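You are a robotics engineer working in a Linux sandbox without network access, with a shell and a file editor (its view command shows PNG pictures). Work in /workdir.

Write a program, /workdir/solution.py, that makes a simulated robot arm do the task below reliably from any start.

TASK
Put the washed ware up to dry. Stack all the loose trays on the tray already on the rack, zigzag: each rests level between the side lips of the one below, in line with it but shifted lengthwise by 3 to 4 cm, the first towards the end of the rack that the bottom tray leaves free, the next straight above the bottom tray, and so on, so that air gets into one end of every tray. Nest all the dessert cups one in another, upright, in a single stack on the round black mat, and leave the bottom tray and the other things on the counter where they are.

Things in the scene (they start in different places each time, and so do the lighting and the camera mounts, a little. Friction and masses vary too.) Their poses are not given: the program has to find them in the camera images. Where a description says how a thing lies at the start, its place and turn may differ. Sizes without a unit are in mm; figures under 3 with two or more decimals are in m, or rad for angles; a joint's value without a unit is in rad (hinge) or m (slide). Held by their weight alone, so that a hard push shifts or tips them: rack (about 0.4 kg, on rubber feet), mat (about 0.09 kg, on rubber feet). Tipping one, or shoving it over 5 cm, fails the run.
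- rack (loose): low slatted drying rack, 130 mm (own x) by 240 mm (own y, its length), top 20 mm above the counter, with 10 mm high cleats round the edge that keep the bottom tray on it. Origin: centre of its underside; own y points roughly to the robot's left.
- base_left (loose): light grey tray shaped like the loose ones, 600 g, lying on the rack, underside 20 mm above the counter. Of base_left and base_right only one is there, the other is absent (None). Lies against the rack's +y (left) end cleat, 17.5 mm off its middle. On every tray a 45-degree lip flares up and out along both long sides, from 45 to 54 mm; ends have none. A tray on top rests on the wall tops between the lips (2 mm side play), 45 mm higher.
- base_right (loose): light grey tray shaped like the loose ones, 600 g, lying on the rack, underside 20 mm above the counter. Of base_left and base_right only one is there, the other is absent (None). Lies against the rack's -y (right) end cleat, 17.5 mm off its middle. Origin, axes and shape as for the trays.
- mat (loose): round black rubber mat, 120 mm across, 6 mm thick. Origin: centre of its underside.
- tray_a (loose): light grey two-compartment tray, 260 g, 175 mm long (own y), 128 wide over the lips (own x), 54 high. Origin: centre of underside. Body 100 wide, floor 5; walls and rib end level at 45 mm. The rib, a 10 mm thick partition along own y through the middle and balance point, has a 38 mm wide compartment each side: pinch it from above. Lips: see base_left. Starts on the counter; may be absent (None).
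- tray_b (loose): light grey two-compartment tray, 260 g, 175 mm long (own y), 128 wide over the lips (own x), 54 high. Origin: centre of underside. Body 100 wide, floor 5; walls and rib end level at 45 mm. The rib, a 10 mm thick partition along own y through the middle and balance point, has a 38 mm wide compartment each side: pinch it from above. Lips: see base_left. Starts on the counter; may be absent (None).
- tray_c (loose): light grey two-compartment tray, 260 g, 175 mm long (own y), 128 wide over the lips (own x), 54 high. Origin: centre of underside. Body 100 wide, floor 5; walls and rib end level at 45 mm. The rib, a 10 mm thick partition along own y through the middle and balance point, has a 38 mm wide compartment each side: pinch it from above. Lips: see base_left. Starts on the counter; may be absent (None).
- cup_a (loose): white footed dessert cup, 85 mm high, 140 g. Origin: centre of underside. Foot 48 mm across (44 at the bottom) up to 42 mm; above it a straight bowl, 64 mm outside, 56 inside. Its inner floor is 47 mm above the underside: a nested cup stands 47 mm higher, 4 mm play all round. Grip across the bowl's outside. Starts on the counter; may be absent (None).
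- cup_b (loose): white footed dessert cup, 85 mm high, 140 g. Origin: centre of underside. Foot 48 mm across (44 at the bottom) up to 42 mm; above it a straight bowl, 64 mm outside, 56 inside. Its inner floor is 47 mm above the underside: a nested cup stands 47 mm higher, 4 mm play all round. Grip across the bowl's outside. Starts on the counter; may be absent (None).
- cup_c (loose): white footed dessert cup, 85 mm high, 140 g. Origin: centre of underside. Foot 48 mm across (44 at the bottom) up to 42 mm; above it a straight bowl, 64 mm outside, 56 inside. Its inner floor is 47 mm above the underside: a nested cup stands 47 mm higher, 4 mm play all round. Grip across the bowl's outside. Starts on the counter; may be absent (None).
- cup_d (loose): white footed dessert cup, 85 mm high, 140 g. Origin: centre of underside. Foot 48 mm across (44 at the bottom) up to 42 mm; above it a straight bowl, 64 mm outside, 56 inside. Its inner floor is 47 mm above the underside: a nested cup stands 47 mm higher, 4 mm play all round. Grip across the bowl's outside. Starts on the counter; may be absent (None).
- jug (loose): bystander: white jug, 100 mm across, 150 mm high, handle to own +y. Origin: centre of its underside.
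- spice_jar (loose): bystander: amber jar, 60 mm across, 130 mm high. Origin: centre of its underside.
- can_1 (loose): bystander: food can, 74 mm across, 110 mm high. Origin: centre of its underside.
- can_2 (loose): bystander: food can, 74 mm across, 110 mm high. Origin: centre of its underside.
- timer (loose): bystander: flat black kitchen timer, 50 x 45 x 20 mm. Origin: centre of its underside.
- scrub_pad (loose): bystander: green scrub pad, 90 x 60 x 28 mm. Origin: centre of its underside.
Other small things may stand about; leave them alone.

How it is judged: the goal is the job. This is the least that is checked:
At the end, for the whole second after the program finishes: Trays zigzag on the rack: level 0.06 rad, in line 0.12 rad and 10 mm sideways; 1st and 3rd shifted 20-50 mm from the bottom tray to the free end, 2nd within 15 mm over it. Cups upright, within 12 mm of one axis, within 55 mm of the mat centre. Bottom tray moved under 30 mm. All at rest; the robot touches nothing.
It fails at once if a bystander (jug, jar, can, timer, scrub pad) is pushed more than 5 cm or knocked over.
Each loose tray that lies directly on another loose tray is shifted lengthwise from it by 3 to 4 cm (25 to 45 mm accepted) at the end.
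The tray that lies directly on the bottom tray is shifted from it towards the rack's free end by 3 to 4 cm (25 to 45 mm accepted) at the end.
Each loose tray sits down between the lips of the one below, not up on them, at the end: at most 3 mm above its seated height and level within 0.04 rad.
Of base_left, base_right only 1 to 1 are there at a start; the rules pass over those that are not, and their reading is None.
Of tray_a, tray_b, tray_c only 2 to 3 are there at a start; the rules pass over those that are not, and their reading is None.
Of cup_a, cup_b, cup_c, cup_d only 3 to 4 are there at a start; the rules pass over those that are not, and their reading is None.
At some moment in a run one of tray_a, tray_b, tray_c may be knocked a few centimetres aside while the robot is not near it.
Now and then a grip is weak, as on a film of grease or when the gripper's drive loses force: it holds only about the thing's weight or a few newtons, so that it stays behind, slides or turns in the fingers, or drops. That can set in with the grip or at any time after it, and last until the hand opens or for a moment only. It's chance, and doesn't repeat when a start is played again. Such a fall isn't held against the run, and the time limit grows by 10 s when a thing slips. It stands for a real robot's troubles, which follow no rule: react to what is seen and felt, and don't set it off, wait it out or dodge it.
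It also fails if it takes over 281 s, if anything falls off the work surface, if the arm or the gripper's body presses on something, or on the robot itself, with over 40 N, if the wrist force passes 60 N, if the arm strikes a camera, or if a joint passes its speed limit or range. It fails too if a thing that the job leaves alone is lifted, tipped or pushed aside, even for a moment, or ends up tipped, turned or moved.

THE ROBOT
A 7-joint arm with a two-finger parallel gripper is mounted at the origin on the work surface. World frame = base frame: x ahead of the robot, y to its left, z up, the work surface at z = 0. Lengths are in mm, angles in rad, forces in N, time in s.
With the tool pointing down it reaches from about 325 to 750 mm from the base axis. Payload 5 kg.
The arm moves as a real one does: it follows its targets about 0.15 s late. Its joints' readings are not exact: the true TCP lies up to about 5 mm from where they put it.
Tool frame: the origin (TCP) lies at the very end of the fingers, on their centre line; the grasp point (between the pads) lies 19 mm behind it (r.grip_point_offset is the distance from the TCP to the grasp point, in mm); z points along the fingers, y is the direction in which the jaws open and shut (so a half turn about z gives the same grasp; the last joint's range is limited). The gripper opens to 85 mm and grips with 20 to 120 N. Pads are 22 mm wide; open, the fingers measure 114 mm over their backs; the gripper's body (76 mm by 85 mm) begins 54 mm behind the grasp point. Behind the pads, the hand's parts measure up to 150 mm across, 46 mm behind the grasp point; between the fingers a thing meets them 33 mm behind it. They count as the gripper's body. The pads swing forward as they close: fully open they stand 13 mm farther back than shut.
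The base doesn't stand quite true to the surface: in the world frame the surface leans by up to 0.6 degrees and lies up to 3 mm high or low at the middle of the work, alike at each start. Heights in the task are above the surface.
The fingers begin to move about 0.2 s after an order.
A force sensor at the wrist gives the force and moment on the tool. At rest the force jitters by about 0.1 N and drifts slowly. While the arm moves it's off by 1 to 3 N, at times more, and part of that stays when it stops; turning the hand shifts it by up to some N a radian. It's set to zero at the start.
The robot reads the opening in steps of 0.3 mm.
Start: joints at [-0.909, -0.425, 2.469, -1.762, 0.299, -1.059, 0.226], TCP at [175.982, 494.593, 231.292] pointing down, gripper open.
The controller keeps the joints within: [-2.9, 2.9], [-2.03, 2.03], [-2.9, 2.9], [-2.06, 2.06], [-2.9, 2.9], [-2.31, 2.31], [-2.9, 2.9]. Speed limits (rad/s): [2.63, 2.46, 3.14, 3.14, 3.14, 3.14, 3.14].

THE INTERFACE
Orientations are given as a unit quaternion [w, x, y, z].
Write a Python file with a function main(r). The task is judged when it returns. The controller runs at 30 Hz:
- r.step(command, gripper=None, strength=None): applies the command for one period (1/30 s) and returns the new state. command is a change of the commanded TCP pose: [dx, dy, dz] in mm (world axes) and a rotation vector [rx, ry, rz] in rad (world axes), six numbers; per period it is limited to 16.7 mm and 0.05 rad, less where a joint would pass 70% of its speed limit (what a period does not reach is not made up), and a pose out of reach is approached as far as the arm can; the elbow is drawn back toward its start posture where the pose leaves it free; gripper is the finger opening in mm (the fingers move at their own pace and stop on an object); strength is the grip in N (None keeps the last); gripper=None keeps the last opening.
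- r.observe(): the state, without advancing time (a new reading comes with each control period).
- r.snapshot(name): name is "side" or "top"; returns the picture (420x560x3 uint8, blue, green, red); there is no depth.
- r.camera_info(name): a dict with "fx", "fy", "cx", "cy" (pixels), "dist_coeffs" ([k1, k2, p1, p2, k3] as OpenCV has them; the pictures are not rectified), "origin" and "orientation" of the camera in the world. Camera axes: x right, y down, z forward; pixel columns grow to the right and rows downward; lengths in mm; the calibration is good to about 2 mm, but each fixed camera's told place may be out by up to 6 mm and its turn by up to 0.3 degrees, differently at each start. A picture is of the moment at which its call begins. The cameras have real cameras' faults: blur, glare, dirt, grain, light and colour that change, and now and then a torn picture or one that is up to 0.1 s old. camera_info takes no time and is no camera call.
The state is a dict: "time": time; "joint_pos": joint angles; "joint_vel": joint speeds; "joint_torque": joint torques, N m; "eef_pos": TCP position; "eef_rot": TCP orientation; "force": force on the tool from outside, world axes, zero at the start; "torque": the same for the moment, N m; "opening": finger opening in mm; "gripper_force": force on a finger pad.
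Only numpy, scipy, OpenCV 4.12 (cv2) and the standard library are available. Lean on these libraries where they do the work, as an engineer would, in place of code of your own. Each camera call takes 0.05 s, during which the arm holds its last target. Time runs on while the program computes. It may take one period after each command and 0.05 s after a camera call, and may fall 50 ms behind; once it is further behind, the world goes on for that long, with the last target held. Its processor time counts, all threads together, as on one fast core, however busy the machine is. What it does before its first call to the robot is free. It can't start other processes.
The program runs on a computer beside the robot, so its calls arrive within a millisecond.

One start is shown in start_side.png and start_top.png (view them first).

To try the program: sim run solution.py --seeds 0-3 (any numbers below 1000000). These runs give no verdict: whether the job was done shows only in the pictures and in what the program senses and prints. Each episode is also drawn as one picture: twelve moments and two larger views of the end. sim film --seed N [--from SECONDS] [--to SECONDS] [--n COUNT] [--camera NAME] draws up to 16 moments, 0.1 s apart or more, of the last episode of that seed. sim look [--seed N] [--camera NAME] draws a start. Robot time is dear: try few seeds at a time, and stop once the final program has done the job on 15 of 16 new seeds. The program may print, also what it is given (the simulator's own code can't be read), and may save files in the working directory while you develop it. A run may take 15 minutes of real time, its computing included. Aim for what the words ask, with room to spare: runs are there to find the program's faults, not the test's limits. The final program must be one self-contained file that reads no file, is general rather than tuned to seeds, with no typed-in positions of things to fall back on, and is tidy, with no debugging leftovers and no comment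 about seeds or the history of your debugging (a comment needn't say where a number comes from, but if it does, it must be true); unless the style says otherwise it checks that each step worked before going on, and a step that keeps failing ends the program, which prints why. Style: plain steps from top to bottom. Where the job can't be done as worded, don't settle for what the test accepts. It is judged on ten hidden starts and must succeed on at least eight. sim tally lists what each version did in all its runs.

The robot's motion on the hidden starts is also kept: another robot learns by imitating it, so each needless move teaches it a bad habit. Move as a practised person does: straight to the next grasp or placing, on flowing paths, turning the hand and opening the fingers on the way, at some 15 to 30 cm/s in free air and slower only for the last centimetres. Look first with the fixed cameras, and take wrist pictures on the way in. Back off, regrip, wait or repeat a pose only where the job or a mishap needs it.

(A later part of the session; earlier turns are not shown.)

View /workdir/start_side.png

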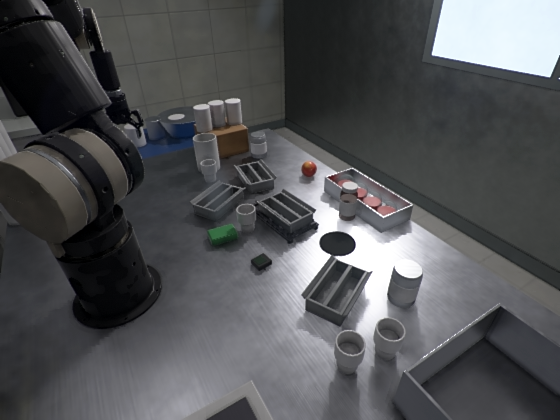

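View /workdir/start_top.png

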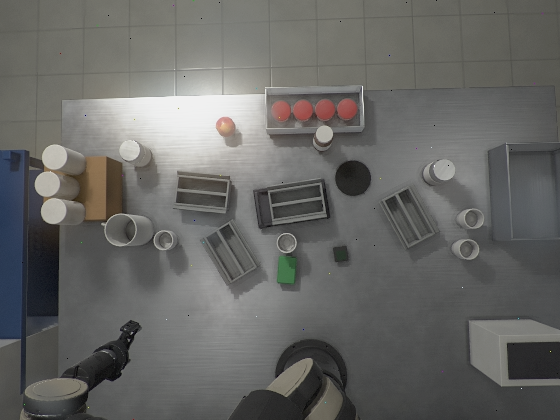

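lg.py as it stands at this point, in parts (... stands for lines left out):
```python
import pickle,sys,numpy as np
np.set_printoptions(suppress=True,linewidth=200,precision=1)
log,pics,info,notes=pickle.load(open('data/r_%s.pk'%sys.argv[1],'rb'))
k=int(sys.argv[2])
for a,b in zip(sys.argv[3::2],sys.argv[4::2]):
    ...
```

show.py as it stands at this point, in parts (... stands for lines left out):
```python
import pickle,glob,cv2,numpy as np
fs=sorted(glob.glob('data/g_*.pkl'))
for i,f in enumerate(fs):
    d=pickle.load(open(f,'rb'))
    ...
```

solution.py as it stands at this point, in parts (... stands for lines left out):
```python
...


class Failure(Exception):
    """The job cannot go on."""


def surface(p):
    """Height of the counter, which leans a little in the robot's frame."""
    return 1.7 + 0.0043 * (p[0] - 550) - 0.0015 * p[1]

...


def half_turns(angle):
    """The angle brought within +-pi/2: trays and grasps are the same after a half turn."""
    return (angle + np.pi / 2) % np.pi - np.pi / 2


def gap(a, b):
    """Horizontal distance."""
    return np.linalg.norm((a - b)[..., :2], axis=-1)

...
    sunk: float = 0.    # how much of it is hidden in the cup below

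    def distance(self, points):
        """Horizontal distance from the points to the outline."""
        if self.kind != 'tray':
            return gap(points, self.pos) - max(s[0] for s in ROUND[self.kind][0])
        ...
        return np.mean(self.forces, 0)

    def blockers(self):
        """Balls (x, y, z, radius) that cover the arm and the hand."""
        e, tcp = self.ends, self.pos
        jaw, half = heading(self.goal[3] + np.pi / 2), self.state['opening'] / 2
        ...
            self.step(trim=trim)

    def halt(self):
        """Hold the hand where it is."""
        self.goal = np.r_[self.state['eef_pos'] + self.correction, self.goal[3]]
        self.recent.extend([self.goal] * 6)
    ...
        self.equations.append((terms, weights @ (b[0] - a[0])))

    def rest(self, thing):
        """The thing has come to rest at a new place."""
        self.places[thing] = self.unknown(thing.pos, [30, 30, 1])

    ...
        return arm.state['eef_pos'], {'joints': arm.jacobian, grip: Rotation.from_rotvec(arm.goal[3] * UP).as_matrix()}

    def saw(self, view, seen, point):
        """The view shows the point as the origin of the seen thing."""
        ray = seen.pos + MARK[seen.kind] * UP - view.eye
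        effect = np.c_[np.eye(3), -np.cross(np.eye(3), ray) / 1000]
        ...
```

```bash
cd /workdir; cp solution.py old_sol.py; cat > a.py <<'E'
import pickle,numpy as np
F=[];T=[]
for tag in '134839 134970 138273 137231 136656'.split():
    log=pickle.load(open('data/r_%s.pk'%tag,'rb'))[0]
    for i,(c,g,s) in enumerate(log[10:],10):
        if s['force'][2]>10 and 58<s['opening']<66: F.append(s['force']-log[i-10][2]['force']*(log[i-10][2]['force'][2]<3));T.append(s['torque']*1000)
F=np.array(F);T=np.array(T);a=np.r_[F[:,1],-F[:,0]];b=np.r_[T[:,0],T[:,1]];print(a@b/(a@a),len(a))
E
python3 a.py
cat > solution.py <<'E'
"""Nest the dessert cups on the mat, then stack the trays zigzag on the rack.

Things are found by fitting their edges to the two cameras' pictures. Every sighting and every grip also goes into one
least-squares estimate of the cameras' and joints' errors, so the aim improves as the job goes on.

Units are mm, rad, N and s. A pose is (x, y, z, yaw, tilt about x, tilt about y).
"""
from collections import deque
from dataclasses import dataclass, field, replace
from itertools import product

import cv2
import numpy as np
from scipy import fft, ndimage
from scipy.spatial.transform import Rotation

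cv2.setNumThreads(1)

DT = 1 / 30
AHEAD, LEFT, UP = np.eye(3)

# Round things: (radius, bottom, top) of each section, and the radius of the bore.
ROUND = {
    'cup': ([(23, 0, 42), (32, 42, 85)], 28),
    'can': ([(37, 0, 17), (37, 17, 78), (35.5, 78, 110)], 0),
    'jug': ([(50, 0, 150)], 46),
    'jar': ([(30, 0, 20), (30, 20, 80), (30, 80, 105), (27, 112, 130)], 0),
    'mat': ([(60, 0, 6)], 0),
}
HEIGHT = {'tray': 54, **{kind: sections[-1][2] for kind, (sections, _) in ROUND.items()}}
MARK = {'tray': 45, 'cup': 65}          # height of the point that a picture pins down
SURE = {'tray': .68, 'cup': .4}         # edge score from which a thing counts as seen
GRIP_HEIGHT = {'tray': 18, 'cup': 45}   # TCP above the underside
GRIP_WIDTH = {'tray': 10, 'cup': 64}
OPENING = {'tray': 33, 'cup': 85}
PITCH = {'tray': 45, 'cup': 47, 'mat': 6}   # how much higher the next thing stands on it
RACK_TOP = 20
ZIGZAG = 35
GRIP_FORCE = 20     # light, so that a thing gives way in the fingers before the stiff arm presses hard
CLEARANCE = 30      # kept above whatever the hand or its load passes over
SENSOR = 165        # force sensor above the TCP


class Failure(Exception):
    """The job cannot go on."""


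class Mishap(Exception):
    """A step went wrong and can be tried again."""


# ---------------------------------------------------------------- geometry

def surface(p):
    """Height of the counter, which leans a little in the robot's frame."""
    return 1.7 + 0.0043 * (p[0] - 550) - 0.0015 * p[1]


def heading(angle):
    return np.array([np.cos(angle), np.sin(angle), 0.])


def azimuth(p):
    return np.arctan2(p[1], p[0])


def unit(v):
    return v / np.linalg.norm(v, axis=-1, keepdims=True)


def gap(a, b):
    """Horizontal distance."""
    return np.linalg.norm(a[..., :2] - b[..., :2], axis=-1)


def half_turns(angle):
    """The angle brought within +-pi/2: trays and grasps are the same after a half turn."""
    return (angle + np.pi / 2) % np.pi - np.pi / 2


def level(pos, yaw=0.):
    return np.r_[pos, yaw, 0., 0.]


def shifted(pose, by):
    return pose + np.r_[by, 0., 0., 0.]


def rotation(pose):
    zero = 0 * pose[..., :1]
    return (Rotation.from_rotvec(np.concatenate([pose[..., 4:], zero], -1))
            * Rotation.from_rotvec(np.concatenate([zero, zero, pose[..., 3:4]], -1)))


def pose_of(pos, turn, near_yaw):
    axis = turn.apply(UP)
    tilt = np.cross(UP, axis) / np.sinc(np.arccos(np.clip(axis[2], -1, 1)) / np.pi)
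    yaw = (Rotation.from_rotvec(-tilt) * turn).as_rotvec()[2]
    return np.r_[pos, near_yaw + (yaw - near_yaw + np.pi) % (2 * np.pi) - np.pi, tilt[:2]]


def slab(half_x, half_y, z):
    """Points over a level rectangle."""
    return np.array(list(product(np.linspace(-half_x, half_x, int(half_x / 14) + 2),
                                 np.linspace(-half_y, half_y, int(half_y / 14) + 2), [z])))


def hand_points(opening):
    """The undersides of fingers, knuckles and body. In the hand's frame z is up and the jaws move along y."""
    return np.vstack([slab(13, opening / 2 + 15, 0), slab(19, 62 + opening * .15, 50), slab(30, 43, 70)])


@dataclass(eq=False)
class Thing:
    kind: str
    pose: np.ndarray    # of the centre of the underside; a tray's length lies along its yaw
    score: float = 0.   # how well its edges fitted a picture
    shown: float = 0.   # share of its edges that were not hidden
    label: object = field(default_factory=object)   # the same for all sightings of one thing

    @property
    def pos(self):
        return self.pose[:3]

    @property
    def axes(self):
        return rotation(self.pose).as_matrix()

    @property
    def mark(self):
        return self.pos + self.axes[:, 2] * MARK.get(self.kind, HEIGHT[self.kind])

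    @property
    def tilt(self):
        return np.linalg.norm(self.pose[4:])

    @property
    def radius(self):
        return 88 if self.kind == 'tray' else max(radius for radius, _, _ in ROUND[self.kind][0])

    @property
    def top(self):
        return self.pos[2] + HEIGHT[self.kind] * np.cos(self.tilt) + self.radius * np.sin(self.tilt)

    def moved(self, by, rotvec=np.zeros(3)):
        """A copy, turned about its mark and shifted."""
        turn = Rotation.from_rotvec(rotvec)
        pos = self.mark + turn.apply(self.pos - self.mark) + by
        return replace(self, pose=pose_of(pos, turn * rotation(self.pose), self.pose[3]))

    def underside(self):
        if self.kind == 'tray':
            return np.vstack([slab(88, 50, 0), slab(88, 64, 45)])
        return np.vstack([arc(radius, z, 0)[::3, :3] for radius, z, _ in ROUND[self.kind][0]])

    def distance(self, points):
        """Horizontal distance from the points to the outline."""
        centre = self.pos + self.axes[:, 2] * HEIGHT[self.kind] / 2
        if self.kind != 'tray':
            return gap(points, centre) - self.radius - 20 * np.sin(self.tilt)
        d = points - centre
        along, across = np.abs(d @ heading(self.pose[3])), np.abs(d @ heading(self.pose[3] + np.pi / 2))
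        return np.hypot(np.maximum(along - 88, 0), np.maximum(across - 64, 0))

    def contains(self, points):
        x, y, z = np.moveaxis((points - self.pos) @ self.axes, -1, 0)
        if self.kind == 'tray':
            lip = (z > 40) & (z < 56) & (np.abs(np.abs(y) - 57) < 7)
            return (np.abs(x) < 90) & (lip | (z > 0) & (z < 47) & (np.abs(y) < 52))
        return np.any([(x * x + y * y < (r - 1) ** 2) & (z > z0) & (z < z1) for r, z0, z1 in ROUND[self.kind][0]], 0)


# ---------------------------------------------------------------- edge models
# An edge is a row: point (3), tangent (3), sign (+1 brighter to its left, -1 to its right, 0 either).

def line(a, b, sign, spacing=6.):
    a, b = np.array(a, float), np.array(b, float)
    n = max(2, int(np.linalg.norm(b - a) / spacing))
    return np.c_[a + np.outer((np.arange(n) + .5) / n, b - a), np.tile(unit(b - a), (n, 1)), np.full(n, sign)]


def arc(radius, z, sign, start=0., span=2 * np.pi):
    n = max(3, int(radius * span / 5))
    angles = start + (np.arange(n) + .5) / n * span
    c, s, zero = np.cos(angles), np.sin(angles), np.zeros(n)
    return np.c_[radius * c, radius * s, zero + z, -s, c, zero, zero + sign]


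def placed(edges, pose):
    m = rotation(pose).as_matrix()
    return np.c_[edges[:, :3] @ m.T + pose[:3], edges[:, 3:6] @ m.T, edges[:, 6]]


def compartment(y0, y1):
    corners = [(-80.5, y0, 45), (80.5, y0, 45), (80.5, y1, 45), (-80.5, y1, 45)]
    return np.vstack([line(corners[i - 1], corners[i], -1, 7 if i % 2 else 3.5) for i in range(4)])


TRAY_EDGES = np.vstack([compartment(5, 43), compartment(-43, -5)])
# The dark rack as it shows round the bottom tray, with its free end towards +x.
RACK_EDGES = np.vstack([line((137, -60, 8), (137, 60, 8), -1), line((-103, 60, 8), (-103, -60, 8), -1),
                        line((100, -65, 5), (135, -65, 5), -1, 3), line((135, 65, 5), (100, 65, 5), -1, 3)])


def edges_of(thing, eye):
    """The thing's edges that face the point eye."""
    if thing.kind == 'tray':
        return placed(TRAY_EDGES, thing.pose)
    sections, bore = ROUND[thing.kind]
    own_eye = (eye - thing.pos) @ thing.axes
    bearing, distance = azimuth(own_eye), np.hypot(*own_eye[:2])
    radius, _, top = sections[-1]
    edges = [arc(radius + .5, top, 0)] + [arc(bore - 1, top, -1)] * (bore > 0)
    for radius, z0, z1 in sections * bool(distance > 150):
        half = np.arccos(radius / distance)
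        edges.append(arc(radius, z0, 0, bearing - half, 2 * half))
        for side in (-half, half):
            foot = radius * heading(bearing + side)
            edges.append(line(foot + z0 * UP, foot + z1 * UP, 0, 5 * np.linalg.norm(own_eye) / distance))
    edges = placed(np.vstack(edges), thing.pose)
    return edges[~thing.contains(edges[:, None, :3] + np.arange(4, 100, 6.)[:, None] * unit(eye - thing.pos)).any(1)]


# ---------------------------------------------------------------- pictures

CELL = 3.
GRID = np.stack(np.meshgrid(np.arange(150, 870, CELL), np.arange(-720, 720, CELL), [0.], indexing='ij'), -1)[:, :, 0]
WORK_AREA = (GRID[..., 0] > 220) & (GRID[..., 0] < 830) & (np.abs(GRID[..., 1]) < 690)


def kernel(edges, power=1):
    """Spectrum of level edges on the grid; with power 2 it ignores which side is brighter."""
    image = np.zeros(GRID.shape[:2], np.complex64)
    normal = (1j * (edges[:, 3] + 1j * edges[:, 4]) * edges[:, 6]) ** power / len(edges)
    cell, part = np.divmod(edges[:, :2] / CELL, 1)
    for corner in np.ndindex(2, 2):
        np.add.at(image, tuple((cell.astype(int) + corner).T), normal * np.abs(1 - part - corner).prod(1))
    return np.conj(fft.fft2(image))


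YAWS = np.arange(48) * np.pi / 48
TRAY_KERNELS = np.array([kernel(placed(TRAY_EDGES, level(np.zeros(3), yaw))) for yaw in YAWS])
RIM_KERNELS = {
    'cup': (kernel(np.vstack([arc(27, 0, -1), arc(33, 0, 1)])), 1),
    'jug': (kernel(np.vstack([arc(45, 0, -1), arc(51, 0, 1)])), 1),
    'can': (kernel(arc(36, 0, 1), 2), 2),
    'jar': (kernel(arc(27, 0, 1), 2), 2),
    'mat': (kernel(arc(60, 0, -1)), 1),
}


class View:
    """A picture, with the camera that took it and what is known to stand in its way."""

    def __init__(self, name, info, frames, correction, balls, things):
        self.name, self.correction, self.balls, self.things = name, correction, balls, things
        self.eye = info['origin'] - correction[:3]
        self.axes = (Rotation.from_rotvec(-correction[3:] / 1000)
                     * Rotation.from_quat(info['orientation'], scalar_first=True)).as_matrix()
        self.focal, self.centre = np.array([info['fx'], info['fy']]), np.array([info['cx'], info['cy']])
        self.distortion = info['dist_coeffs']
        greys = [cv2.cvtColor(frame, cv2.COLOR_BGR2GRAY) for frame in frames]
        grey = greys[0] if len(greys) == 1 else np.sort(greys, axis=0)[len(greys) // 2]
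        around = np.array([[1, 1, 1], [1, 0, 1], [1, 1, 1]], np.uint8)
        grey = np.clip(grey, cv2.subtract(cv2.erode(grey, around), 8), cv2.add(cv2.dilate(grey, around), 8))
        self.log = cv2.log(grey.astype(np.float32) + 25)
        self.gradient = cv2.merge([cv2.Scharr(self.log, -1, *d, scale=1 / 32) for d in ((1, 0), (0, 1))])

    def project(self, points):
        c = (points - self.eye) @ self.axes
        x = c[..., :2] / c[..., 2:]
        r2 = (x * x).sum(-1, keepdims=True)
        k1, k2, p1, p2, k3 = self.distortion
        p = np.array([p2, p1])
        return (x * (1 + r2 * (k1 + r2 * (k2 + r2 * k3)) + 2 * (x @ p)[..., None]) + p * r2) * self.focal + self.centre

    def image_plane(self, point):
        """The level and the upright direction across the line of sight to a point."""
        sideways = heading(azimuth(point - self.eye) + np.pi / 2)
        return np.array([sideways, np.cross(unit(point - self.eye), sideways)])

    def sees(self, points, owner):
        """Which points of the owner are not behind the arm or another thing."""
        lengths = np.linalg.norm(points - self.eye, axis=1, keepdims=True)
        rays, centres = (points - self.eye) / lengths, self.balls[:, :3] - self.eye
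        along = np.minimum(rays @ centres.T, lengths)
        clear = ((centres ** 2).sum(1) - 2 * along * (rays @ centres.T) + along ** 2 > self.balls[:, 3] ** 2).all(1)
        sight = points[:, None] - rays[:, None] * np.geomspace(4, 330, 36)[:, None]
        for other in self.things:
            if other.label is not owner.label and gap(sight[::8], other.pos).min() < other.radius + 50:
                clear &= ~other.contains(sight).any(1)
        return clear

    def scorer(self, edges, motions=()):
        """A function that scores the edges for many small shifts along the motions at once."""
        points, sign = edges[:, :3], edges[:, 6].astype(np.float32)
        pixels = self.project(points)
        tx, ty = unit(self.project(points + edges[:, 3:6]) - pixels).T.astype(np.float32)
        flow = np.array([self.project(points + motion) - pixels for motion in motions]).reshape(-1, pixels.size)

        def scores(shifts, faint):
            at = (pixels.ravel() + shifts @ flow).astype(np.float32).reshape(len(shifts), -1, 2)
            mode = cv2.INTER_CUBIC if len(shifts) < 100 else cv2.INTER_LINEAR
            gx, gy = cv2.split(cv2.remap(self.gradient, at, None, mode))
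            across, along = gx * ty - gy * tx, gx * tx + gy * ty
            match = across * sign + (np.abs(across) - np.abs(along)) * (sign == 0)
            return (match / np.sqrt(gx * gx + gy * gy + faint ** 2)).mean(1)
        return scores

    def correlate(self, height, kernels, power=1):
        """How well level edges at this height fit at each place of the grid."""
        pixels = cv2.resize(self.project(GRID[1::3, 1::3] + height * UP).astype(np.float32), None, fx=3, fy=3)
        plan = cv2.remap(self.log, pixels, None, cv2.INTER_CUBIC, borderMode=cv2.BORDER_REPLICATE)
        g = (cv2.Scharr(plan, -1, 0, 1) + 1j * cv2.Scharr(plan, -1, 1, 0)) / 32
        g = (g / np.sqrt(np.abs(g) ** 2 + .02 ** 2)) ** power
        return fft.ifft2(fft.fft2(g.astype(np.complex64)) * kernels).real


def fit(views, thing, slides, turns=()):
    """The thing as the views show it, sought along (direction, reach) and about (axis, reach).

    Its score and the share shown are 0 if it is hidden in one of the views.
    """
    lever, scorers, shown = 70, [], 1.
    for view in views:
        edges = edges_of(thing, view.eye)
        visible = view.sees(edges[:, :3], thing)
        if visible.sum() < 20:
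            return replace(thing, score=0., shown=0.)
        edges, shown = edges[visible], min(shown, visible.mean())
        scorers.append(view.scorer(edges, [direction for direction, _ in slides]
                                   + [np.cross(axis / lever, edges[:, :3] - thing.mark) for axis, _ in turns]))

    def best_of(centre, steps, faint):
        shifts = centre + np.stack(np.meshgrid(*steps), -1).reshape(-1, len(steps))
        return shifts[sum(scorer(shifts, faint) for scorer in scorers).argmax()]

    reaches = [reach for _, reach in slides] + [reach * lever for _, reach in turns]
    best = best_of(0, [np.linspace(-reach, reach, 2 * round(reach / 2.3) + 1) for reach in reaches], .03)
    for step in (1.2, .8, .5, .25):
        best = best_of(best, [(-step, 0, step)] * len(best), .1)
    seen = thing.moved(sum(k * direction for k, (direction, _) in zip(best, slides)),
                       sum((k * axis / lever for k, (axis, _) in zip(best[len(slides):], turns)), np.zeros(3)))
    return replace(seen, score=np.mean([scorer(best[None], .015) for scorer in scorers]), shown=shown)


def fit_level(view, thing, reach=8, along=None):
    """The thing as the view shows it, at the height it is thought to have."""
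    yaw = thing.pose[3]
    return fit([view], thing, [(heading(yaw), along or reach), (heading(yaw + np.pi / 2), reach)],
               [(UP, .035)] * (thing.kind == 'tray'))


def sight_line(view, thing):
    """The move along the line of sight that raises the thing by one millimetre."""
    return (view.eye - thing.mark) / (view.eye - thing.mark)[2]


def peaks(kind, scores, count, height=0.):
    """Things standing at the best places of a score map, or of a stack of maps, one for each yaw."""
    layers = scores.reshape(-1, *WORK_AREA.shape)
    best, found, n = layers.max(0) * WORK_AREA, [], 20 if kind == 'tray' else 13
    for _ in range(count):
        i, j = np.unravel_index(best.argmax(), best.shape)
        pos = GRID[i, j] + (surface(GRID[i, j]) + height) * UP
        found.append(Thing(kind, level(pos, YAWS[layers[:, i, j].argmax()]), best[i, j]))
        best[max(i - n, 0):i + n, max(j - n, 0):j + n] = -1
    return found


def find_level_trays(view):
    guesses = peaks('tray', view.correlate(48, TRAY_KERNELS), 6)
    trays = [fit_level(view, guess) for guess in guesses if guess.score > .4]
    return [tray for tray in trays if tray.score > .8 and tray.shown > .45]


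def find_any_trays(top, side):
    """Trays that are not yet known, at any height and lying askew, highest first."""
    guesses = []
    for height in (15, 70, 125):
        guesses += [fit_level(top, guess) for guess in peaks('tray', top.correlate(height + 48, TRAY_KERNELS), 7, height)
                    if guess.score > .33]
    trays, tried = [], []
    for guess in sorted(guesses, key=lambda g: -g.score):
        pixel = top.project(guess.mark)
        known = [top.project(thing.mark) for thing in top.things if thing.kind == 'tray']
        if guess.shown < .4 or len(tried) == 4 or any(gap(pixel, p) < 2 for p in known) \
                or any(gap(pixel, p) < 12 for p in tried):
            continue
        tried.append(pixel)
        tray = fit_askew(top, side, guess)
        if tray.score > .72 and all(np.linalg.norm(tray.pos - other.pos) > 30 for other in trays + top.things):
            trays.append(tray)
    return sorted(trays, key=lambda tray: -tray.mark[2])


def fit_askew(top, side, guess):
    """The full pose of a tray that the top picture shows roughly as the guess."""
    along, across, _ = guess.axes.T
    ray = sight_line(top, guess)
    bare_side = View.__new__(View)
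    bare_side.__dict__.update(side.__dict__, things=[])
    above = [fit([top], guess.moved(0, pitch * across + roll * along), [(along, 14), (across, 5)], [(UP, .035)])
             for pitch, roll in product(np.arange(-4, 5) * .2, np.arange(-2, 3) * .24)]
    both = []
    for tray in sorted(above, key=lambda t: -t.score)[:20]:
        for height in (30, 100):
            seen = fit([bare_side], tray.moved(ray * (height - tray.pos[2])), [(ray, 36)], [(across, .1), (along, .12)])
            both.append(replace(seen, score=seen.score + tray.score))
    freedom = [(along, 2.3), (across, 2.3), (ray, 2.3)], [(along, .035), (across, .035), (UP, .035)]
    best = max((fit([top, side], tray, *freedom) for tray in sorted(both, key=lambda t: -t.score)[:4]),
               key=lambda t: t.score)
    return fit([top, side], best, *freedom)


def find_round(kind, top, side, count):
    """Candidates for an upright round thing, scored in both pictures."""
    scores = top.correlate(HEIGHT[kind], *RIM_KERNELS[kind])
    if kind == 'cup':
        scores = (scores + ndimage.maximum_filter(side.correlate(HEIGHT[kind], *RIM_KERNELS[kind]), 9)) / 2
    found = []
    for guess in peaks(kind, scores, count):
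        above = fit_level(top, guess, 6)
        found.append(replace(above, score=(2 * guess.score + above.score + fit_level(side, above, 16).score) / 4))
    return found


def stereo_height(thing, top, side):
    """How far above the counter a thing found in the top picture stands."""
    guess = thing.moved(10 * sight_line(top, thing))
    seen = fit_level(side, guess, 28)
    apart = (sight_line(top, guess) - sight_line(side, seen))[:2]
    return 10 + apart @ (seen.pos - guess.pos)[:2] / (apart @ apart)


def read_scene(top, side):
    """The bottom tray, with its yaw towards the rack's free end, and all the other things."""
    things = find_level_trays(top)
    if not 3 <= len(things) <= 4:
        raise Failure(f'found {len(things)} trays, not 3 or 4')
    base = things.pop(np.argmax([stereo_height(tray, top, side) for tray in things]))
    base = fit_level(top, base.moved(RACK_TOP * sight_line(top, base)))
    base.pose = max(base.pose, base.pose + [0, 0, 0, np.pi, 0, 0],
                    key=lambda pose: top.scorer(placed(RACK_EDGES, pose))(np.zeros((1, 0)), .05)[0])

    # Round things look alike from above, so each place goes to the kind that fits it best.
    wanted = {'mat': 1, 'jug': 1, 'cup': 4, 'can': 2, 'jar': 1}
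    handicap = {'mat': .1, 'jug': -.2, 'cup': -.08, 'can': 0, 'jar': .15}
    least = {'mat': .7, 'jug': .33, 'cup': .52, 'can': .35, 'jar': .35}
    candidates = [thing for kind, n in wanted.items() for thing in find_round(kind, top, side, 2 * n + 3)]
    for thing in sorted(candidates, key=lambda t: handicap[t.kind] - t.score):
        free = all(other.distance(thing.pos) > 22 for other in things + [base])
        if free and wanted[thing.kind] and thing.score > least[thing.kind]:
            wanted[thing.kind] -= 1
            things.append(thing)
    if wanted['mat'] or wanted['cup'] > 1:
        raise Failure('could not find the mat and at least three cups')
    return base, things


# ---------------------------------------------------------------- calibration

class Calibration:
    """Least squares for the errors of both cameras and of the joints, and for the places of the ware.

    A point is a pair: a constant, and a dict from unknowns to the matrices that they are multiplied by.
    """

    def __init__(self):
        self.columns, self.equations, self.solution = {}, [], np.zeros(0)
        self.places, self.sightings = {}, set()
        for camera in ('top', 'side'):
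            self.unknown(np.zeros(6), [3, 3, 3, 2.5, 2.5, 2.5], camera)     # shift in mm, turn in mrad
        self.unknown(np.zeros(7), [.0025] * 7, 'joints')

    def __getitem__(self, key):
        return self.solution[self.columns[key]]

    def unknown(self, guess, spread, key=None):
        key, n = key or len(self.columns), len(self.solution)
        self.columns[key] = slice(n, n + len(guess))
        self.solution = np.r_[self.solution, guess]
        weights = np.diag(1 / np.array(spread, float))
        self.equations.append(({key: weights}, weights @ guess))
        return key

    def equate(self, a, b, weights):
        """Two points agree along the rows of the weights, each a direction over the doubt in it."""
        terms = {key: weights @ m for key, m in a[1].items()} | {key: -weights @ m for key, m in b[1].items()}
        self.equations.append((terms, weights @ (b[0] - a[0])))

    def rest(self, thing, spread=(30, 30, 1)):
        """The thing has come to rest at a new place."""
        self.places[thing] = self.unknown(thing.pos, spread)

    def resting(self, thing):
        return np.zeros(3), {self.places[thing]: np.eye(3)}

    def saw(self, view, seen, point, upright_doubt):
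        """The view shows the point as the origin of the seen thing."""
        effect = np.c_[np.eye(3), -np.cross(np.eye(3), seen.mark - view.eye) / 1000]
        self.equate((seen.pos + effect @ view.correction, {view.name: -effect}), point,
                    view.image_plane(seen.mark) / [[.7], [upright_doubt]])

    def saw_resting(self, view, seen, thing):
        """Counts once for each camera and place, as further pictures repeat the same errors."""
        if (view.name, self.places[thing]) not in self.sightings:
            self.sightings.add((view.name, self.places[thing]))
            vague = view.name == 'side' and thing.kind == 'cup' and seen.shown < .9
            self.saw(view, seen, self.resting(thing), 5 if vague else 1)

    def solve(self):
        values = np.concatenate([value for _, value in self.equations])
        matrix, row = np.zeros((len(values), len(self.solution))), 0
        for terms, value in self.equations:
            for key, m in terms.items():
                matrix[row:row + len(value), self.columns[key]] = m
            row += len(value)
        trust = np.ones(len(values))
        for _ in range(4):
            self.solution = np.linalg.solve(matrix.T * trust @ matrix, matrix.T * trust @ values)
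            trust = 1 / (1 + ((matrix @ self.solution - values) / 3) ** 2)
        for thing, key in self.places.items():
            thing.pose = np.r_[self[key], thing.pose[3:]]


# ---------------------------------------------------------------- the arm

JOINT_AXES = np.array([UP, LEFT, UP, -LEFT, UP, -LEFT, UP])
LINKS = np.array([362.65 * UP, 110.5 * LEFT, 421.18 * UP, -95.67 * LEFT, 340.23 * UP, -69.2 * LEFT, 372.91 * UP])
POINT_DOWN = Rotation.from_rotvec(np.pi * AHEAD)
METRIC = np.array([1, 1, 1, 100, 250, 250])     # path length per unit of each part of a pose


class Arm:
    """Leads the hand along smooth paths, allowing for the errors of the joints' readings."""

    def __init__(self, r):
        self.r = r
        self.joint_errors, self.correction = np.zeros(7), np.zeros(3)
        self.opening = None
        self.forces = deque(maxlen=8)
        self.read(r.observe())
        self.goal = self.pose_near(0.)
        self.recent = deque([self.goal] * 6, 6)
        self.sent = deque([self.goal] * 10, 10)

    def read(self, state):
        self.state = state
        self.forces.append(np.r_[state['force'], state['torque'] * 1000])
        self.turn = Rotation.from_quat(state['eef_rot'], scalar_first=True) * POINT_DOWN
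        frame, ends, axes = np.eye(3), [np.zeros(3)], []
        for axis, link, m in zip(JOINT_AXES, LINKS,
                                 Rotation.from_rotvec(JOINT_AXES * state['joint_pos'][:, None]).as_matrix()):
            axes.append(frame @ axis)
            frame = frame @ m
            ends.append(ends[-1] + frame @ link)
        self.ends = np.array(ends)
        self.jacobian = np.cross(axes, self.ends[-1] - self.ends[:-1]).T

    @property
    def pos(self):
        return self.state['eef_pos'] + self.jacobian @ self.joint_errors

    def pose_near(self, yaw):
        return pose_of(self.pos, self.turn, yaw)

    def balls(self):
        """Balls (x, y, z, radius) that cover the arm and the hand."""
        e, half = self.ends, self.state['opening'] / 2

        def hand(y, z):
            return self.pos + self.turn.apply([0, y, z])

        rods = [(e[0], e[1], 105), (e[1], e[2], 120), (e[2], e[3], 95), (e[3], e[4], 110), (e[4], e[5], 80),
                (e[5], e[6], 82), (e[6], hand(0, 108), 47)]
        for side in (1, -1):
            rods += [(hand(side * (half + 7), 14), hand(side * (half + 7), 50), 16),
                     (hand(side * (half + 12), 58), hand(side * 48, 90), 24)]
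        return np.vstack([np.c_[np.linspace(a, b, n), np.full(n, radius)] for a, b, radius in rods
                          for n in [int(np.linalg.norm(b - a) / radius * 1.5) + 2]])

    def step(self, goal=None, trim=True):
        """One control period towards the goal. Trimming makes up for what the controller fell short of."""
        if goal is not None:
            self.goal = goal
        self.recent.append(self.goal)
        self.correction += .2 * (self.jacobian @ self.joint_errors - self.correction)
        target, before = shifted(np.mean(self.recent, 0), -self.correction), self.sent[-1]
        move, twist = (target - before)[:3], (rotation(target) * rotation(before).inv()).as_rotvec()
        if trim:
            due = self.sent[-5]
            behind, askew = due[:3] - self.state['eef_pos'], (rotation(due) * self.turn.inv()).as_rotvec()
            slow = np.linalg.norm((target - self.sent[0]) * METRIC) < 35
            gain = .06 if slow else .04 * (np.linalg.norm(behind) > 12)
            move, twist = move + gain * behind, twist + gain * askew
        self.sent.append(target)
        self.read(self.r.step(np.r_[move, twist], gripper=self.opening, strength=GRIP_FORCE))

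    def wait(self, seconds, trim=True):
        for _ in range(round(seconds / DT)):
            self.step(trim=trim)

    def wait_for_fingers(self, ordered_at):
        """Wait until the fingers have had time to start and have stopped again."""
        before = None
        while self.state['time'] < ordered_at + 1.2:
            if self.state['time'] > ordered_at + .3 and before is not None and abs(self.state['opening'] - before) < 1:
                break
            before = self.state['opening']
            self.step(trim=False)

    def halt(self):
        """Hold the hand where it is."""
        self.goal = np.r_[self.state['eef_pos'] + self.correction, self.recent[2][3:]]
        self.recent.extend([self.goal] * 6)
        self.step(trim=False)

    def brake(self):
        """Come to a smooth stop."""
        velocity = self.recent[-1] - self.recent[-2]
        for share in np.linspace(.85, 0, 6):
            self.step(self.goal + share * velocity)
        self.wait(.2)

    def speed(self):
        return np.linalg.norm((self.recent[-1] - self.recent[-2])[:3]) / DT

    def follow(self, path, last=15.):
        """Go along a dense path, ending at the last speed; yields after each period."""
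        steps = np.diff(path, axis=0)
        length = np.linalg.norm(steps * METRIC, axis=1) + 1e-6
        bend = np.linalg.norm(np.gradient(steps[:, :3] / length[:, None], axis=0), axis=1) / length
        s = np.cumsum(length)
        # Near the base the elbow has to swing as the hand comes in, so inward moves are slower there.
        radius = np.hypot(path[1:, 0], path[1:, 1])
        inward = np.maximum(-np.gradient(radius) / length, 1e-3)
        speed = np.min([np.full(len(s), 300.), np.sqrt(900 / (bend + 1e-9)), last + (s[-1] - s) / .35,
                        1.2 * length / (np.linalg.norm(steps[:, 3:], axis=1) + 1e-9),
                        np.interp(radius, [480, 540], [120, 300]) / inward], axis=0)
        speed[0] = min(speed[0], 50)
        speed = np.sqrt((speed ** 2 + 2 * 600 * np.abs(s - s[:, None])).min(1))
        times = np.r_[0, np.cumsum(length / speed)]
        n = max(round(times[-1] / DT), 1)
        for t in np.arange(1, n + 1) / n * times[-1]:
            self.step(np.array([np.interp(t, times, part) for part in path.T]))
            yield

    def go(self, path):
        for _ in self.follow(path):
            pass
        self.wait(.3)

    def lower(self, target, axis, speed_at, beyond=0.):
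        """Come down the axis to the target. Stops at a touch and returns its force and moment, else None."""
        height = (self.goal - target)[:3] @ axis
        aside, speed = self.goal - shifted(target, height * axis), self.speed()
        unloaded = np.median(self.forces, 0)
        while height > -beyond:
            speed = min(speed + 300 * DT, speed_at(height))
            height, aside = max(height - speed * DT, -beyond), aside * .8
            lately = np.median(self.forces, 0)
            self.step(shifted(target + aside, height * axis))
            if (self.forces[-1] - lately)[:3] @ axis > 3 + speed / 40 or (self.forces[-1] - unloaded)[:3] @ axis > 7:
                self.halt()
                return max(self.forces[-1] - lately, self.forces[-2] - lately, key=lambda f: f[:3] @ axis)
        return None

    def wrist_angle(self, pos, yaw):
        """Roughly the last joint's angle for a pose."""
        return azimuth(pos) - yaw + .7

    def nearest_yaw(self, pos, yaw):
        """Of the yaws half a turn apart, the one in the wrist's range that needs the least turning."""
        now = self.wrist_angle(self.goal, self.goal[3])
        options = [y for y in yaw + np.arange(-4, 5) * np.pi if abs(self.wrist_angle(pos, y)) < 2.2]
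        return min(options, key=lambda y: abs(self.wrist_angle(pos, y) - now))

    def leans_back(self):
        """Whether the shoulder is in its start posture, in which the first joint cannot turn far enough right."""
        return self.state['joint_pos'][1] < 0 and self.state['joint_pos'][2] > 1.9


def rounded(corners, blur=16.):
    """A dense path through the corners, with the corners rounded."""
    corners = np.array(corners)
    s = np.r_[0, np.cumsum(np.linalg.norm(np.diff(corners, axis=0) * METRIC, axis=1))]
    dense = np.array([np.interp(np.linspace(0, s[-1], int(s[-1] / 3) + 4), s, part) for part in corners.T]).T
    padded = np.pad(dense, ((60, 60), (0, 0)), 'reflect', reflect_type='odd')
    return ndimage.gaussian_filter1d(padded, blur / 3, axis=0)[60:-60]


def route(start, end, rise, fall, body, obstacles):
    """Corners of a path that rises, takes the body's points over all obstacles, turning on the way, and falls."""
    u = np.linspace(0, 1, 60)[:, None]
    straight = start + u * (end - start)
    radii = np.linspace(np.hypot(*start[:2]), np.hypot(*end[:2]), len(u))
    bearings = np.linspace(azimuth(start), azimuth(end), len(u))
    around = np.c_[radii * np.cos(bearings), radii * np.sin(bearings), straight[:, 2:]]
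    for share in np.linspace(0, 1, 11):     # bow outwards no more than it takes to keep off the base
        track = straight + share * (around - straight)
        if np.hypot(track[:, 0], track[:, 1]).min() >= min(radii[0], radii[-1], 510) - 1:
            break
    points = body @ rotation(track).as_matrix().transpose(0, 2, 1) + track[:, None, :3] * [1, 1, 0]
    below = np.full(points.shape[:2], 30.)      # the low things on the counter
    for thing in obstacles:
        below = np.maximum(below, (thing.distance(points) < 20) * thing.top)
    need = np.maximum((below + CLEARANCE - points[..., 2]).max(1), np.linspace(start[2] + rise, end[2] + fall, len(u)))
    hull = [0]
    while hull[-1] < len(need) - 1:
        slopes = (need[hull[-1] + 1:] - need[hull[-1]]) / np.arange(1, len(need) - hull[-1])
        hull.append(len(need) - 1 - slopes[::-1].argmax())
    track[:, 2] = np.interp(np.arange(len(need)), hull, need[hull])
    return np.vstack([start, track, end])


def arch(start, end):
    """A high arc near the base, on which the shoulder swings forward. From then on all the counter is in reach."""
    way = np.sign(azimuth(end) - azimuth(start))
    first = azimuth(start) + way * np.clip(abs(azimuth(end) - azimuth(start)) / 2, .25, .5)
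    return [start, level(450 * heading(first) + 340 * UP, start[3]),
            level(470 * heading(first + way * .3) + 310 * UP, start[3])]


# ---------------------------------------------------------------- the job

class Job:
    """What is where, and the steps that move the ware."""

    def __init__(self, r):
        self.r, self.arm, self.calibration = r, Arm(r), Calibration()
        self.things, self.held, self.grip, self.swing = [], None, None, 0.
        top, side = self.look('top', 3), self.look('side', 3)
        base, others = read_scene(top, side)
        self.things = [base] + others
        self.loose = [thing for thing in others if thing.kind in GRIP_WIDTH]
        self.lost = []
        self.piles = {'tray': [base], 'cup': [thing for thing in others if thing.kind == 'mat']}
        for thing in self.things:
            self.calibration.rest(thing)
            self.calibration.saw_resting(top, thing, thing)
        for thing in self.loose + [base]:
            seen = fit_level(side, thing, 16)
            if seen.score > SURE[thing.kind]:
                self.calibration.saw_resting(side, seen, thing)
        self.recalibrate()
        self.free_end = heading(base.pose[3])
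        self.homes = [replace(thing) for thing in self.loose]
        # With the jaws along the side camera's line of sight, it sees best what the jaws do not centre.
        self.cup_yaw = azimuth(self.piles['cup'][0].pos - side.eye) + np.pi / 2
        self.side_eye = side.eye

    # ---- looking

    def look(self, camera, frames=1):
        if self.held:
            self.held.pose = self.pose_in_hand()
        return View(camera, self.r.camera_info(camera), [self.r.snapshot(camera) for _ in range(frames)],
                    self.calibration[camera], self.arm.balls(), list(self.things))

    def recalibrate(self):
        self.calibration.solve()
        self.arm.joint_errors = self.calibration['joints']

    def in_place(self, thing, view):
        """Whether the view shows the thing where it should be; None if it cannot tell."""
        if thing.tilt > .05:
            return None
        seen = fit_level(view, thing, 8, 40 if thing.kind == 'tray' else None)
        off = np.abs(view.image_plane(thing.mark) @ (seen.pos - thing.pos))
        if seen.score > SURE[thing.kind] and (off < [5, 10 if thing.kind == 'cup' and view.name == 'side' else 5]).all():
            if seen.shown > .4 and thing in self.calibration.places:
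                self.calibration.saw_resting(view, seen, thing)
            return True
        clear = seen.shown > .5 or thing.kind == 'tray' and (seen.shown > .25 or seen.score > .8)
        return False if clear else None

    def missing(self, things, views):
        """The things that one view shows gone and no other shows in place. A second picture has to agree."""
        gone = []
        for thing in things:
            doubters = []
            for view in views:
                verdict = self.in_place(thing, view)
                if verdict:
                    break
                doubters += [view.name] * (verdict is False)
            else:
                if doubters and self.in_place(thing, self.look(doubters[0], 3)) is False:
                    gone.append(thing)
        return gone

    def review(self, views):
        """Check all the ware at rest, and mark as lost what is not where it should be."""
        trays, cups = self.piles['tray'], self.piles['cup']
        for thing in self.missing(self.loose + (trays[1:] or trays) + cups[1:][-1:], views):
            self.lose(thing)
        self.recalibrate()
        for layer in range(1, len(trays)):
            if layer < len(trays) and not self.well_stacked(trays[layer], layer):
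                self.lose(trays[layer])

    def well_stacked(self, tray, layer):
        off = tray.pos - self.seat('tray', layer)[:3]
        return abs(off @ self.free_end) < 5 and abs(off @ np.cross(UP, self.free_end)) < 4.5

    def lose(self, thing):
        """The thing, and whatever stands on it, has to be found again."""
        pile = self.piles[thing.kind]
        if thing is pile[0]:
            return self.refind_base()
        layer = pile.index(thing) if thing in pile else len(pile)
        for gone in pile[layer:] or [thing] * (thing not in self.lost):
            self.lost.append(gone)
            self.things.remove(gone)
            self.calibration.places.pop(gone, None)
        del pile[layer:]
        self.loose = [other for other in self.loose if other is not thing]

    def refind_base(self):
        """The bottom tray may have been nudged along the rack, or something may lie on it."""
        base = self.piles['tray'][0]
        seen = max((fit_level(self.look(camera), base, 12, 36) for camera in ('top', 'side')), key=lambda t: t.score)
        if seen.score > .85 and not self.lost:
            base.pose = seen.pose
            self.calibration.rest(base, (1, 1, 1))

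    def adopt(self, thing, seen):
        """The lost thing is the one seen."""
        self.lost.remove(thing)
        self.things.append(thing)
        self.loose.append(thing)
        thing.pose = seen.pose
        self.calibration.rest(thing, (1, 1, 1))

    def search(self, kind):
        """Find lost things of a kind: from where the hand is if that will do, else with the arm out of the way."""
        last = [thing for thing in self.lost if thing.kind == kind][-1]
        way = 1 if azimuth(self.arm.goal) > azimuth(last.pos) + .1 or azimuth(last.pos) < -.35 else -1
        way = -1 if azimuth(last.pos) > .35 else way
        for turn in (None, .75 * way, -.75 * way):
            if turn is not None:
                bearing = np.clip(azimuth(last.pos) + turn, -1., 1.2)
                aside = level(560 * heading(bearing) + 240 * UP, self.arm.goal[3] + bearing - azimuth(self.arm.goal))
                self.arm.go(self.path(aside, 60, 0))
            if self.recognise(last, self.look('top', 3), self.look('side', 3), turn is not None):
                return
        raise Failure(f'a {kind} is lost, or lies where it cannot be gripped')

    def recognise(self, thing, top, side, thorough):
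        """Take the lost thing back into the books if the pictures show it, in its seat or anywhere else."""
        seated = replace(thing, pose=self.seat(thing.kind))
        seen = [fit_level(view, seated, 4) for view in (top, side)]
        if thorough and all(s.score > SURE[thing.kind] + .1 and gap(s.pos, seated.pos) < 4.5 for s in seen[:1]) \
                and seen[1].score > SURE[thing.kind]:
            self.adopt(thing, seen[0])
            self.loose.remove(thing)
            self.piles[thing.kind].append(thing)
            return True
        if thing.kind == 'cup':
            found = [cup for cup in find_round('cup', top, side, 10) if cup.score > .55 and cup.shown > .8
                     and all(other.distance(cup.pos) > 20 for other in self.things if other.kind != 'mat')]
            if not thorough and not found:
                found = [cup for cup in [fit_level(side, thing, 6)]
                         if cup.score > .5 and abs(thing.pos[2] - surface(thing.pos)) < 4]
                found = [replace(thing)] * len(found)
        elif thorough:
            found = find_any_trays(top, side)
        else:
            found = [tray for view in (top, side) for tray in find_level_trays(view)
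                     if gap(tray.pos, thing.pos) < 130 and abs(thing.pos[2] - surface(thing.pos)) < 4
                     and all(other.distance(tray.pos) > 30 for other in self.things)][:1]
        for lost, seen in zip([lost for lost in self.lost[::-1] if lost.kind == thing.kind], found):
            self.adopt(lost, seen)
        return bool(found)

    # ---- planning

    def seat(self, kind, layer=None):
        """The pose for a layer of a pile, by default the next."""
        pile = self.piles[kind]
        layer = layer or len(pile)
        below = pile[layer - 1]
        if kind == 'cup':
            return level(below.pos + PITCH[below.kind] * UP, self.cup_yaw)
        return level(below.pos + PITCH[kind] * UP - (-1) ** layer * ZIGZAG * self.free_end, pile[0].pose[3])

    def free_place(self, thing):
        """The nearest of the places where such things stood at the start that is clear now."""
        others = [other for other in self.things + self.lost if other is not thing and other.kind in HEIGHT]

        def room(home):
            points = home.underside() @ home.axes.T + home.pos
            return min(other.distance(points).min() for other in others)

        homes = [home for home in self.homes if home.kind == thing.kind]
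        return max(homes, key=lambda home: min(room(home), 10) - gap(home.pos, self.arm.goal) / 300).pose

    def next_of(self, kind):
        """The thing to move next: first whatever is in the way of the pile, from the top, else the nearest."""
        ready = [thing for thing in self.loose if thing.kind == kind]
        in_the_way = [thing for thing in ready if self.blocks_seat(thing)]
        if in_the_way:
            return max(in_the_way, key=lambda thing: thing.mark[2])
        origin = 470 * heading(.1) if self.arm.leans_back() else self.arm.goal
        return min(ready, key=lambda thing: gap(thing.pos, origin))

    def blocks_seat(self, thing):
        seated = Thing(thing.kind, self.seat(thing.kind))
        return thing.top > seated.pos[2] - 5 and thing.distance(seated.underside() @ seated.axes.T + seated.pos).min() < 5

    def path(self, end, rise, fall):
        body = hand_points(GRIP_WIDTH[self.held.kind] if self.held else 85)
        if self.held:
            own = Rotation.from_rotvec(self.swing * LEFT).apply(self.held.underside())
            body = np.vstack([body, own + self.calibration[self.grip]])
        obstacles = [thing for thing in self.things + self.lost if thing is not self.held]
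        if not self.arm.leans_back():
            return rounded(route(self.arm.goal, end, rise, fall, body, obstacles))
        over = arch(shifted(self.arm.goal, max(0, 230 - self.arm.goal[2]) * UP), end)
        onward = rounded(route(over[-1], end, 0, fall, body, obstacles))
        return rounded(np.vstack([self.arm.goal, rounded(over + [onward[20]], 40), onward[21:]]))

    def grasp_pose(self, thing):
        """Where the hand takes the thing. A cup allows any yaw: clear of its neighbours, with little turning."""
        arm, pos = self.arm, thing.pos + thing.axes[:, 2] * GRIP_HEIGHT[thing.kind]
        if thing.kind == 'tray':
            return np.r_[pos, arm.nearest_yaw(pos, thing.pose[3]), thing.pose[4:]]
        hand, others = hand_points(OPENING['cup']) + 8 * UP, [other for other in self.things if other is not thing]
        before = arm.wrist_angle(arm.goal, arm.goal[3])
        after = arm.wrist_angle(self.seat('cup'), self.cup_yaw)

        def merit(pose):
            points = rotation(pose).apply(hand) + pos
            room = min(np.min(other.distance(points), where=points[:, 2] < other.top + 12, initial=28) for other in others)
            wrist = arm.wrist_angle(pos, pose[3])
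            return room - 3 * abs(wrist - before) - 3 * abs(half_turns(wrist - after))

        return max((level(pos, arm.nearest_yaw(pos, yaw)) for yaw in YAWS[::2]), key=merit)

    # ---- the thing in the hand

    def point_in_hand(self):
        return self.arm.state['eef_pos'], {'joints': self.arm.jacobian, self.grip: self.arm.turn.as_matrix()}

    def pose_in_hand(self):
        return pose_of(self.arm.pos + self.arm.turn.apply(self.calibration[self.grip]),
                       self.arm.turn * Rotation.from_rotvec(self.swing * LEFT), self.arm.goal[3])

    def hand_pose_for(self, pose):
        """Where the hand has to be for the held thing to have a level pose."""
        turn = rotation(pose) * Rotation.from_rotvec(-self.swing * LEFT)
        return pose_of(pose[:3] - turn.apply(self.calibration[self.grip]), turn, pose[3])

    def feel_grip(self):
        """Notice at once if the thing has left the fingers."""
        thing = self.held
        if self.arm.state['opening'] > GRIP_WIDTH[thing.kind] - 6:
            return
        self.arm.opening = OPENING[thing.kind]
        self.arm.brake()
        self.drop_from_books()
        raise Mishap(f'the {thing.kind} slipped out of the fingers')

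    def drop_from_books(self):
        thing, self.held = self.held, None
        stayed = gap(self.arm.pos, self.taken_from) < 25 and self.arm.pos[2] < self.taken_from[2] + 140
        thing.pose = self.taken_from if stayed else level(self.arm.pos * [1, 1, 0] + 10 * UP, self.arm.goal[3])
        self.lose(thing)

    def see_grip(self, view):
        """Measure how the thing lies in the fingers. Returns whether it has slid or swung since it was taken."""
        thing = self.held
        along, jaws, up = self.arm.turn.as_matrix().T
        seen = fit([view], thing, list(zip(view.image_plane(thing.mark), (8, 5))))
        pads = self.arm.pos + 15 * up - thing.mark
        slipped = max((fit([view], thing.moved(pads - Rotation.from_rotvec(swing * jaws).apply(pads) - 11 * up,
                                               swing * jaws), [(along, 7), (up, 18)], [(jaws, .035)])
                       for swing in np.arange(-3, 4) * .12), key=lambda t: t.score)
        if slipped.score > max(seen.score + .13, SURE[thing.kind]):
            self.grip = self.calibration.unknown(self.arm.turn.inv().apply(slipped.pos - self.arm.pos), [1, .4, 2])
            self.swing = (self.arm.turn.inv() * rotation(slipped.pose)).as_rotvec()[1]
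            return True
        if seen.score > SURE[thing.kind] - .05:
            self.calibration.saw(view, seen, self.point_in_hand(), 6)
            self.recalibrate()
        return False

    # ---- the steps

    def reach_for(self, thing):
        """Bring the open fingers down round a cup's bowl or a tray's rib."""
        arm, grasp = self.arm, self.grasp_pose(thing)
        axis, start = rotation(grasp).apply(UP), arm.goal
        for _ in arm.follow(self.path(shifted(grasp, 70 * axis), 50 * (gap(start, grasp) > 60), 15), last=85):
            if gap(arm.goal, start) > 40 or gap(arm.goal, grasp) < 20:
                arm.opening = OPENING[thing.kind]
        if thing.kind == 'tray' and self.missing([thing], [self.look('side')]):
            arm.brake()
            self.lose(thing)
            raise Mishap('the tray has moved')
        touch = arm.lower(grasp, axis, lambda height: np.interp(height, [0, 8, 36, 50], [12, 42, 42, 85]))
        if touch is not None:
            self.finger_met(thing, touch)

    def finger_met(self, thing, touch):
        """A finger on a cup's rim tells to which side the cup stands; a tray is looked for anew."""
        arm = self.arm
        along, jaws, up = arm.turn.as_matrix().T
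        if thing.kind == 'cup':
            beside = arm.state['eef_pos'] + 12 * np.sign(touch[3:] @ along) * jaws, {'joints': arm.jacobian}
            self.calibration.equate(beside, self.calibration.resting(thing), jaws[None] / 1.2)
            self.recalibrate()
        else:
            thing.pose = shifted(thing.pose, 10 * UP)
            self.lose(thing)
        arm.go(rounded([arm.goal, shifted(arm.goal, 30 * up)]))
        raise Mishap(f'a finger met the {thing.kind}')

    def take(self, thing):
        """Close the fingers on the thing, and use the pause to check the rest of the ware."""
        arm, layers = self.arm, len(self.piles[thing.kind])
        arm.wait(.1)
        arm.opening, ordered_at = 0, arm.state['time']
        arm.wait(.13)
        top = self.look('top')
        arm.wait_for_fingers(ordered_at)
        if abs(arm.state['opening'] - GRIP_WIDTH[thing.kind]) > 5:
            self.open_hand(thing.kind)
            self.lose(thing)
            raise Mishap(f'the fingers did not close on the {thing.kind}')
        self.held, self.taken_from, self.swing = thing, thing.pose, 0.
        self.loose.remove(thing)
        self.grip = self.calibration.unknown(-GRIP_HEIGHT[thing.kind] * UP, [10, .4, 6])
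        self.calibration.equate(self.point_in_hand(), self.calibration.resting(thing), arm.turn.as_matrix().T[::2] / .8)
        del self.calibration.places[thing]
        side = self.look('side')
        seen = fit([side], thing, list(zip(side.image_plane(thing.mark), (10, 7))))
        if seen.score > SURE[thing.kind] + .05:
            self.calibration.saw(side, seen, self.point_in_hand(), 3 if thing.kind == 'cup' else 1.2)
        self.review([top, side])
        if len(self.piles[thing.kind]) < layers:
            self.let_go(self.loose)
            raise Mishap(f'the pile of {thing.kind}s has been disturbed')

    def carry(self, destination, below):
        """Take the held thing to just above its destination, a function that gives the pose."""
        arm, thing = self.arm, self.held
        yaw = arm.nearest_yaw(destination()[:3], destination()[3])
        hover = (below.top - destination()[2] if below else 0) + CLEARANCE

        def target():
            return self.hand_pose_for(level(destination()[:3], yaw))

        for _ in arm.follow(self.path(shifted(target(), hover * UP), 40, 12), last=60):
            self.feel_grip()
        side = self.look('side')
        if self.see_grip(side):
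            arm.brake()
            arm.go(rounded([arm.goal, shifted(target(), hover * UP)]))
        if below and below.kind == 'tray' and self.missing([below], [side]):
            self.lose(below)
            if below in self.lost:
                arm.brake()
                raise Mishap('the pile of trays has been disturbed')
        return target

    def set_down(self, target):
        """Lower the held thing until it is felt to stand. If it catches on a rim or lip, move off that and go on."""
        arm, thing, nudge = self.arm, self.held, np.zeros(3)
        for _ in range(4):
            touch = arm.lower(shifted(target(), nudge), UP, lambda height: np.clip((height - 1) / .3, 5, 65), 4)
            self.feel_grip()
            if touch is None or arm.pos[2] - target()[2] < 4:
                return touch is not None
            lever = self.pose_in_hand()[:3] - arm.pos - arm.turn.apply(SENSOR * UP)
            contact = np.cross(UP, touch[3:] - np.cross(lever, touch[:3]))
            arm.go(rounded([arm.goal, shifted(arm.goal, 12 * UP)]))
            nudge = np.zeros(3) if self.see_grip(self.look('side')) else nudge - 3.5 * unit(contact)
        raise Mishap(f'the {thing.kind} would not go down')

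    def open_hand(self, kind):
        self.arm.opening, ordered_at = OPENING[kind], self.arm.state['time']
        self.arm.step(trim=False)
        top = self.look('top')
        self.arm.wait_for_fingers(ordered_at)
        return top

    def let_go(self, among, pose=None, felt=False):
        """Release the held thing, which joins the list; returns a picture taken while the fingers open."""
        thing = self.held
        thing.pose = self.pose_in_hand() if pose is None else pose
        self.calibration.rest(thing, (30, 30, 1))
        self.calibration.equate(self.point_in_hand(), self.calibration.resting(thing),
                                np.diag([1, 1, 1 if felt else .1]) / (3 if self.swing else 1))
        self.recalibrate()
        self.held = None
        among.append(thing)
        return self.open_hand(thing.kind)

    def put_on_pile(self):
        kind = self.held.kind
        felt = self.set_down(self.carry(lambda: self.seat(kind), self.piles[kind][-1]))
        top = self.let_go(self.piles[kind], self.seat(kind), felt)
        self.review([top, self.look('side')])

    def put_aside(self):
        place = self.free_place(self.held)
        felt = self.set_down(self.carry(lambda: place, None))
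        self.let_go(self.loose, place, felt)

    def pile_is_clear(self, kind):
        return not any(self.blocks_seat(thing) for thing in self.loose + self.lost if thing.kind == kind)

    def remaining(self, kind):
        return [thing for thing in self.loose + self.lost + [self.held] if thing and thing.kind == kind]

    def move_one(self, kind):
        """Bring one more thing to its pile, or out of the pile's way."""
        if self.held:
            return self.put_aside()
        if any(thing.kind == kind for thing in self.lost) and not any(
                thing.kind == kind and self.blocks_seat(thing) for thing in self.loose):
            return self.search(kind)
        thing = self.next_of(kind)
        self.reach_for(thing)
        self.take(thing)
        if self.pile_is_clear(kind):
            self.put_on_pile()
        else:
            self.put_aside()


def main(r):
    try:
        job = Job(r)
        mishaps = 0
        while job.remaining('cup') or job.remaining('tray'):
            if job.arm.state['time'] > 260:
                raise Failure('out of time')
            try:
                job.move_one('cup' if job.remaining('cup') else 'tray')
            except Mishap as mishap:
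                print(f'{job.arm.state["time"]:.1f} s: {mishap}')
                mishaps += 1
                if mishaps > 8:
                    raise Failure(f'too many mishaps, the last: {mishap}')
        job.arm.go(rounded([job.arm.goal, shifted(job.arm.goal, 65 * UP)]))
        print(f'Done: {len(job.piles["cup"]) - 1} cups nested, {len(job.piles["tray"]) - 1} trays stacked.')
    except Failure as failure:
        print(f'Stopped: {failure}.')
E
cat > off.py <<'E'
from solution import *
import pickle,glob,time,sys
np.set_printoptions(suppress=True,linewidth=200,precision=2)
class Fake:
    def __init__(s,d):s.d=d;s.k=0
    def observe(s):return s.d['state']
    def camera_info(s,n):return s.d['info'][n]
    def snapshot(s,n):s.k+=1;return s.d[n][s.k%3]
old=None
if __name__=='__main__':
  for i,f in enumerate(sorted(glob.glob('data/g_*.pkl'))):
    d=pickle.load(open(f,'rb'));t0=time.time();j=Job(Fake(d));t1=time.time()
    v=[j.look('top'),j.look('side')];j.review(v);t2=time.time()
    b=j.piles['tray'][0]
    print(i,'%.2f %.2f'%(t1-t0,t2-t1),*['%s%.2f'%(t.kind[:3],t.score) for t in j.things],j.free_end[1].round(),len(j.lost),[round(float(v[0].scorer(placed(RACK_EDGES,b.pose+[0,0,0,a,0,0]))(np.zeros((1,0)),.05)[0]),2) for a in(0,np.pi)])
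E
OMP_NUM_THREADS=1 python3 off.py
```

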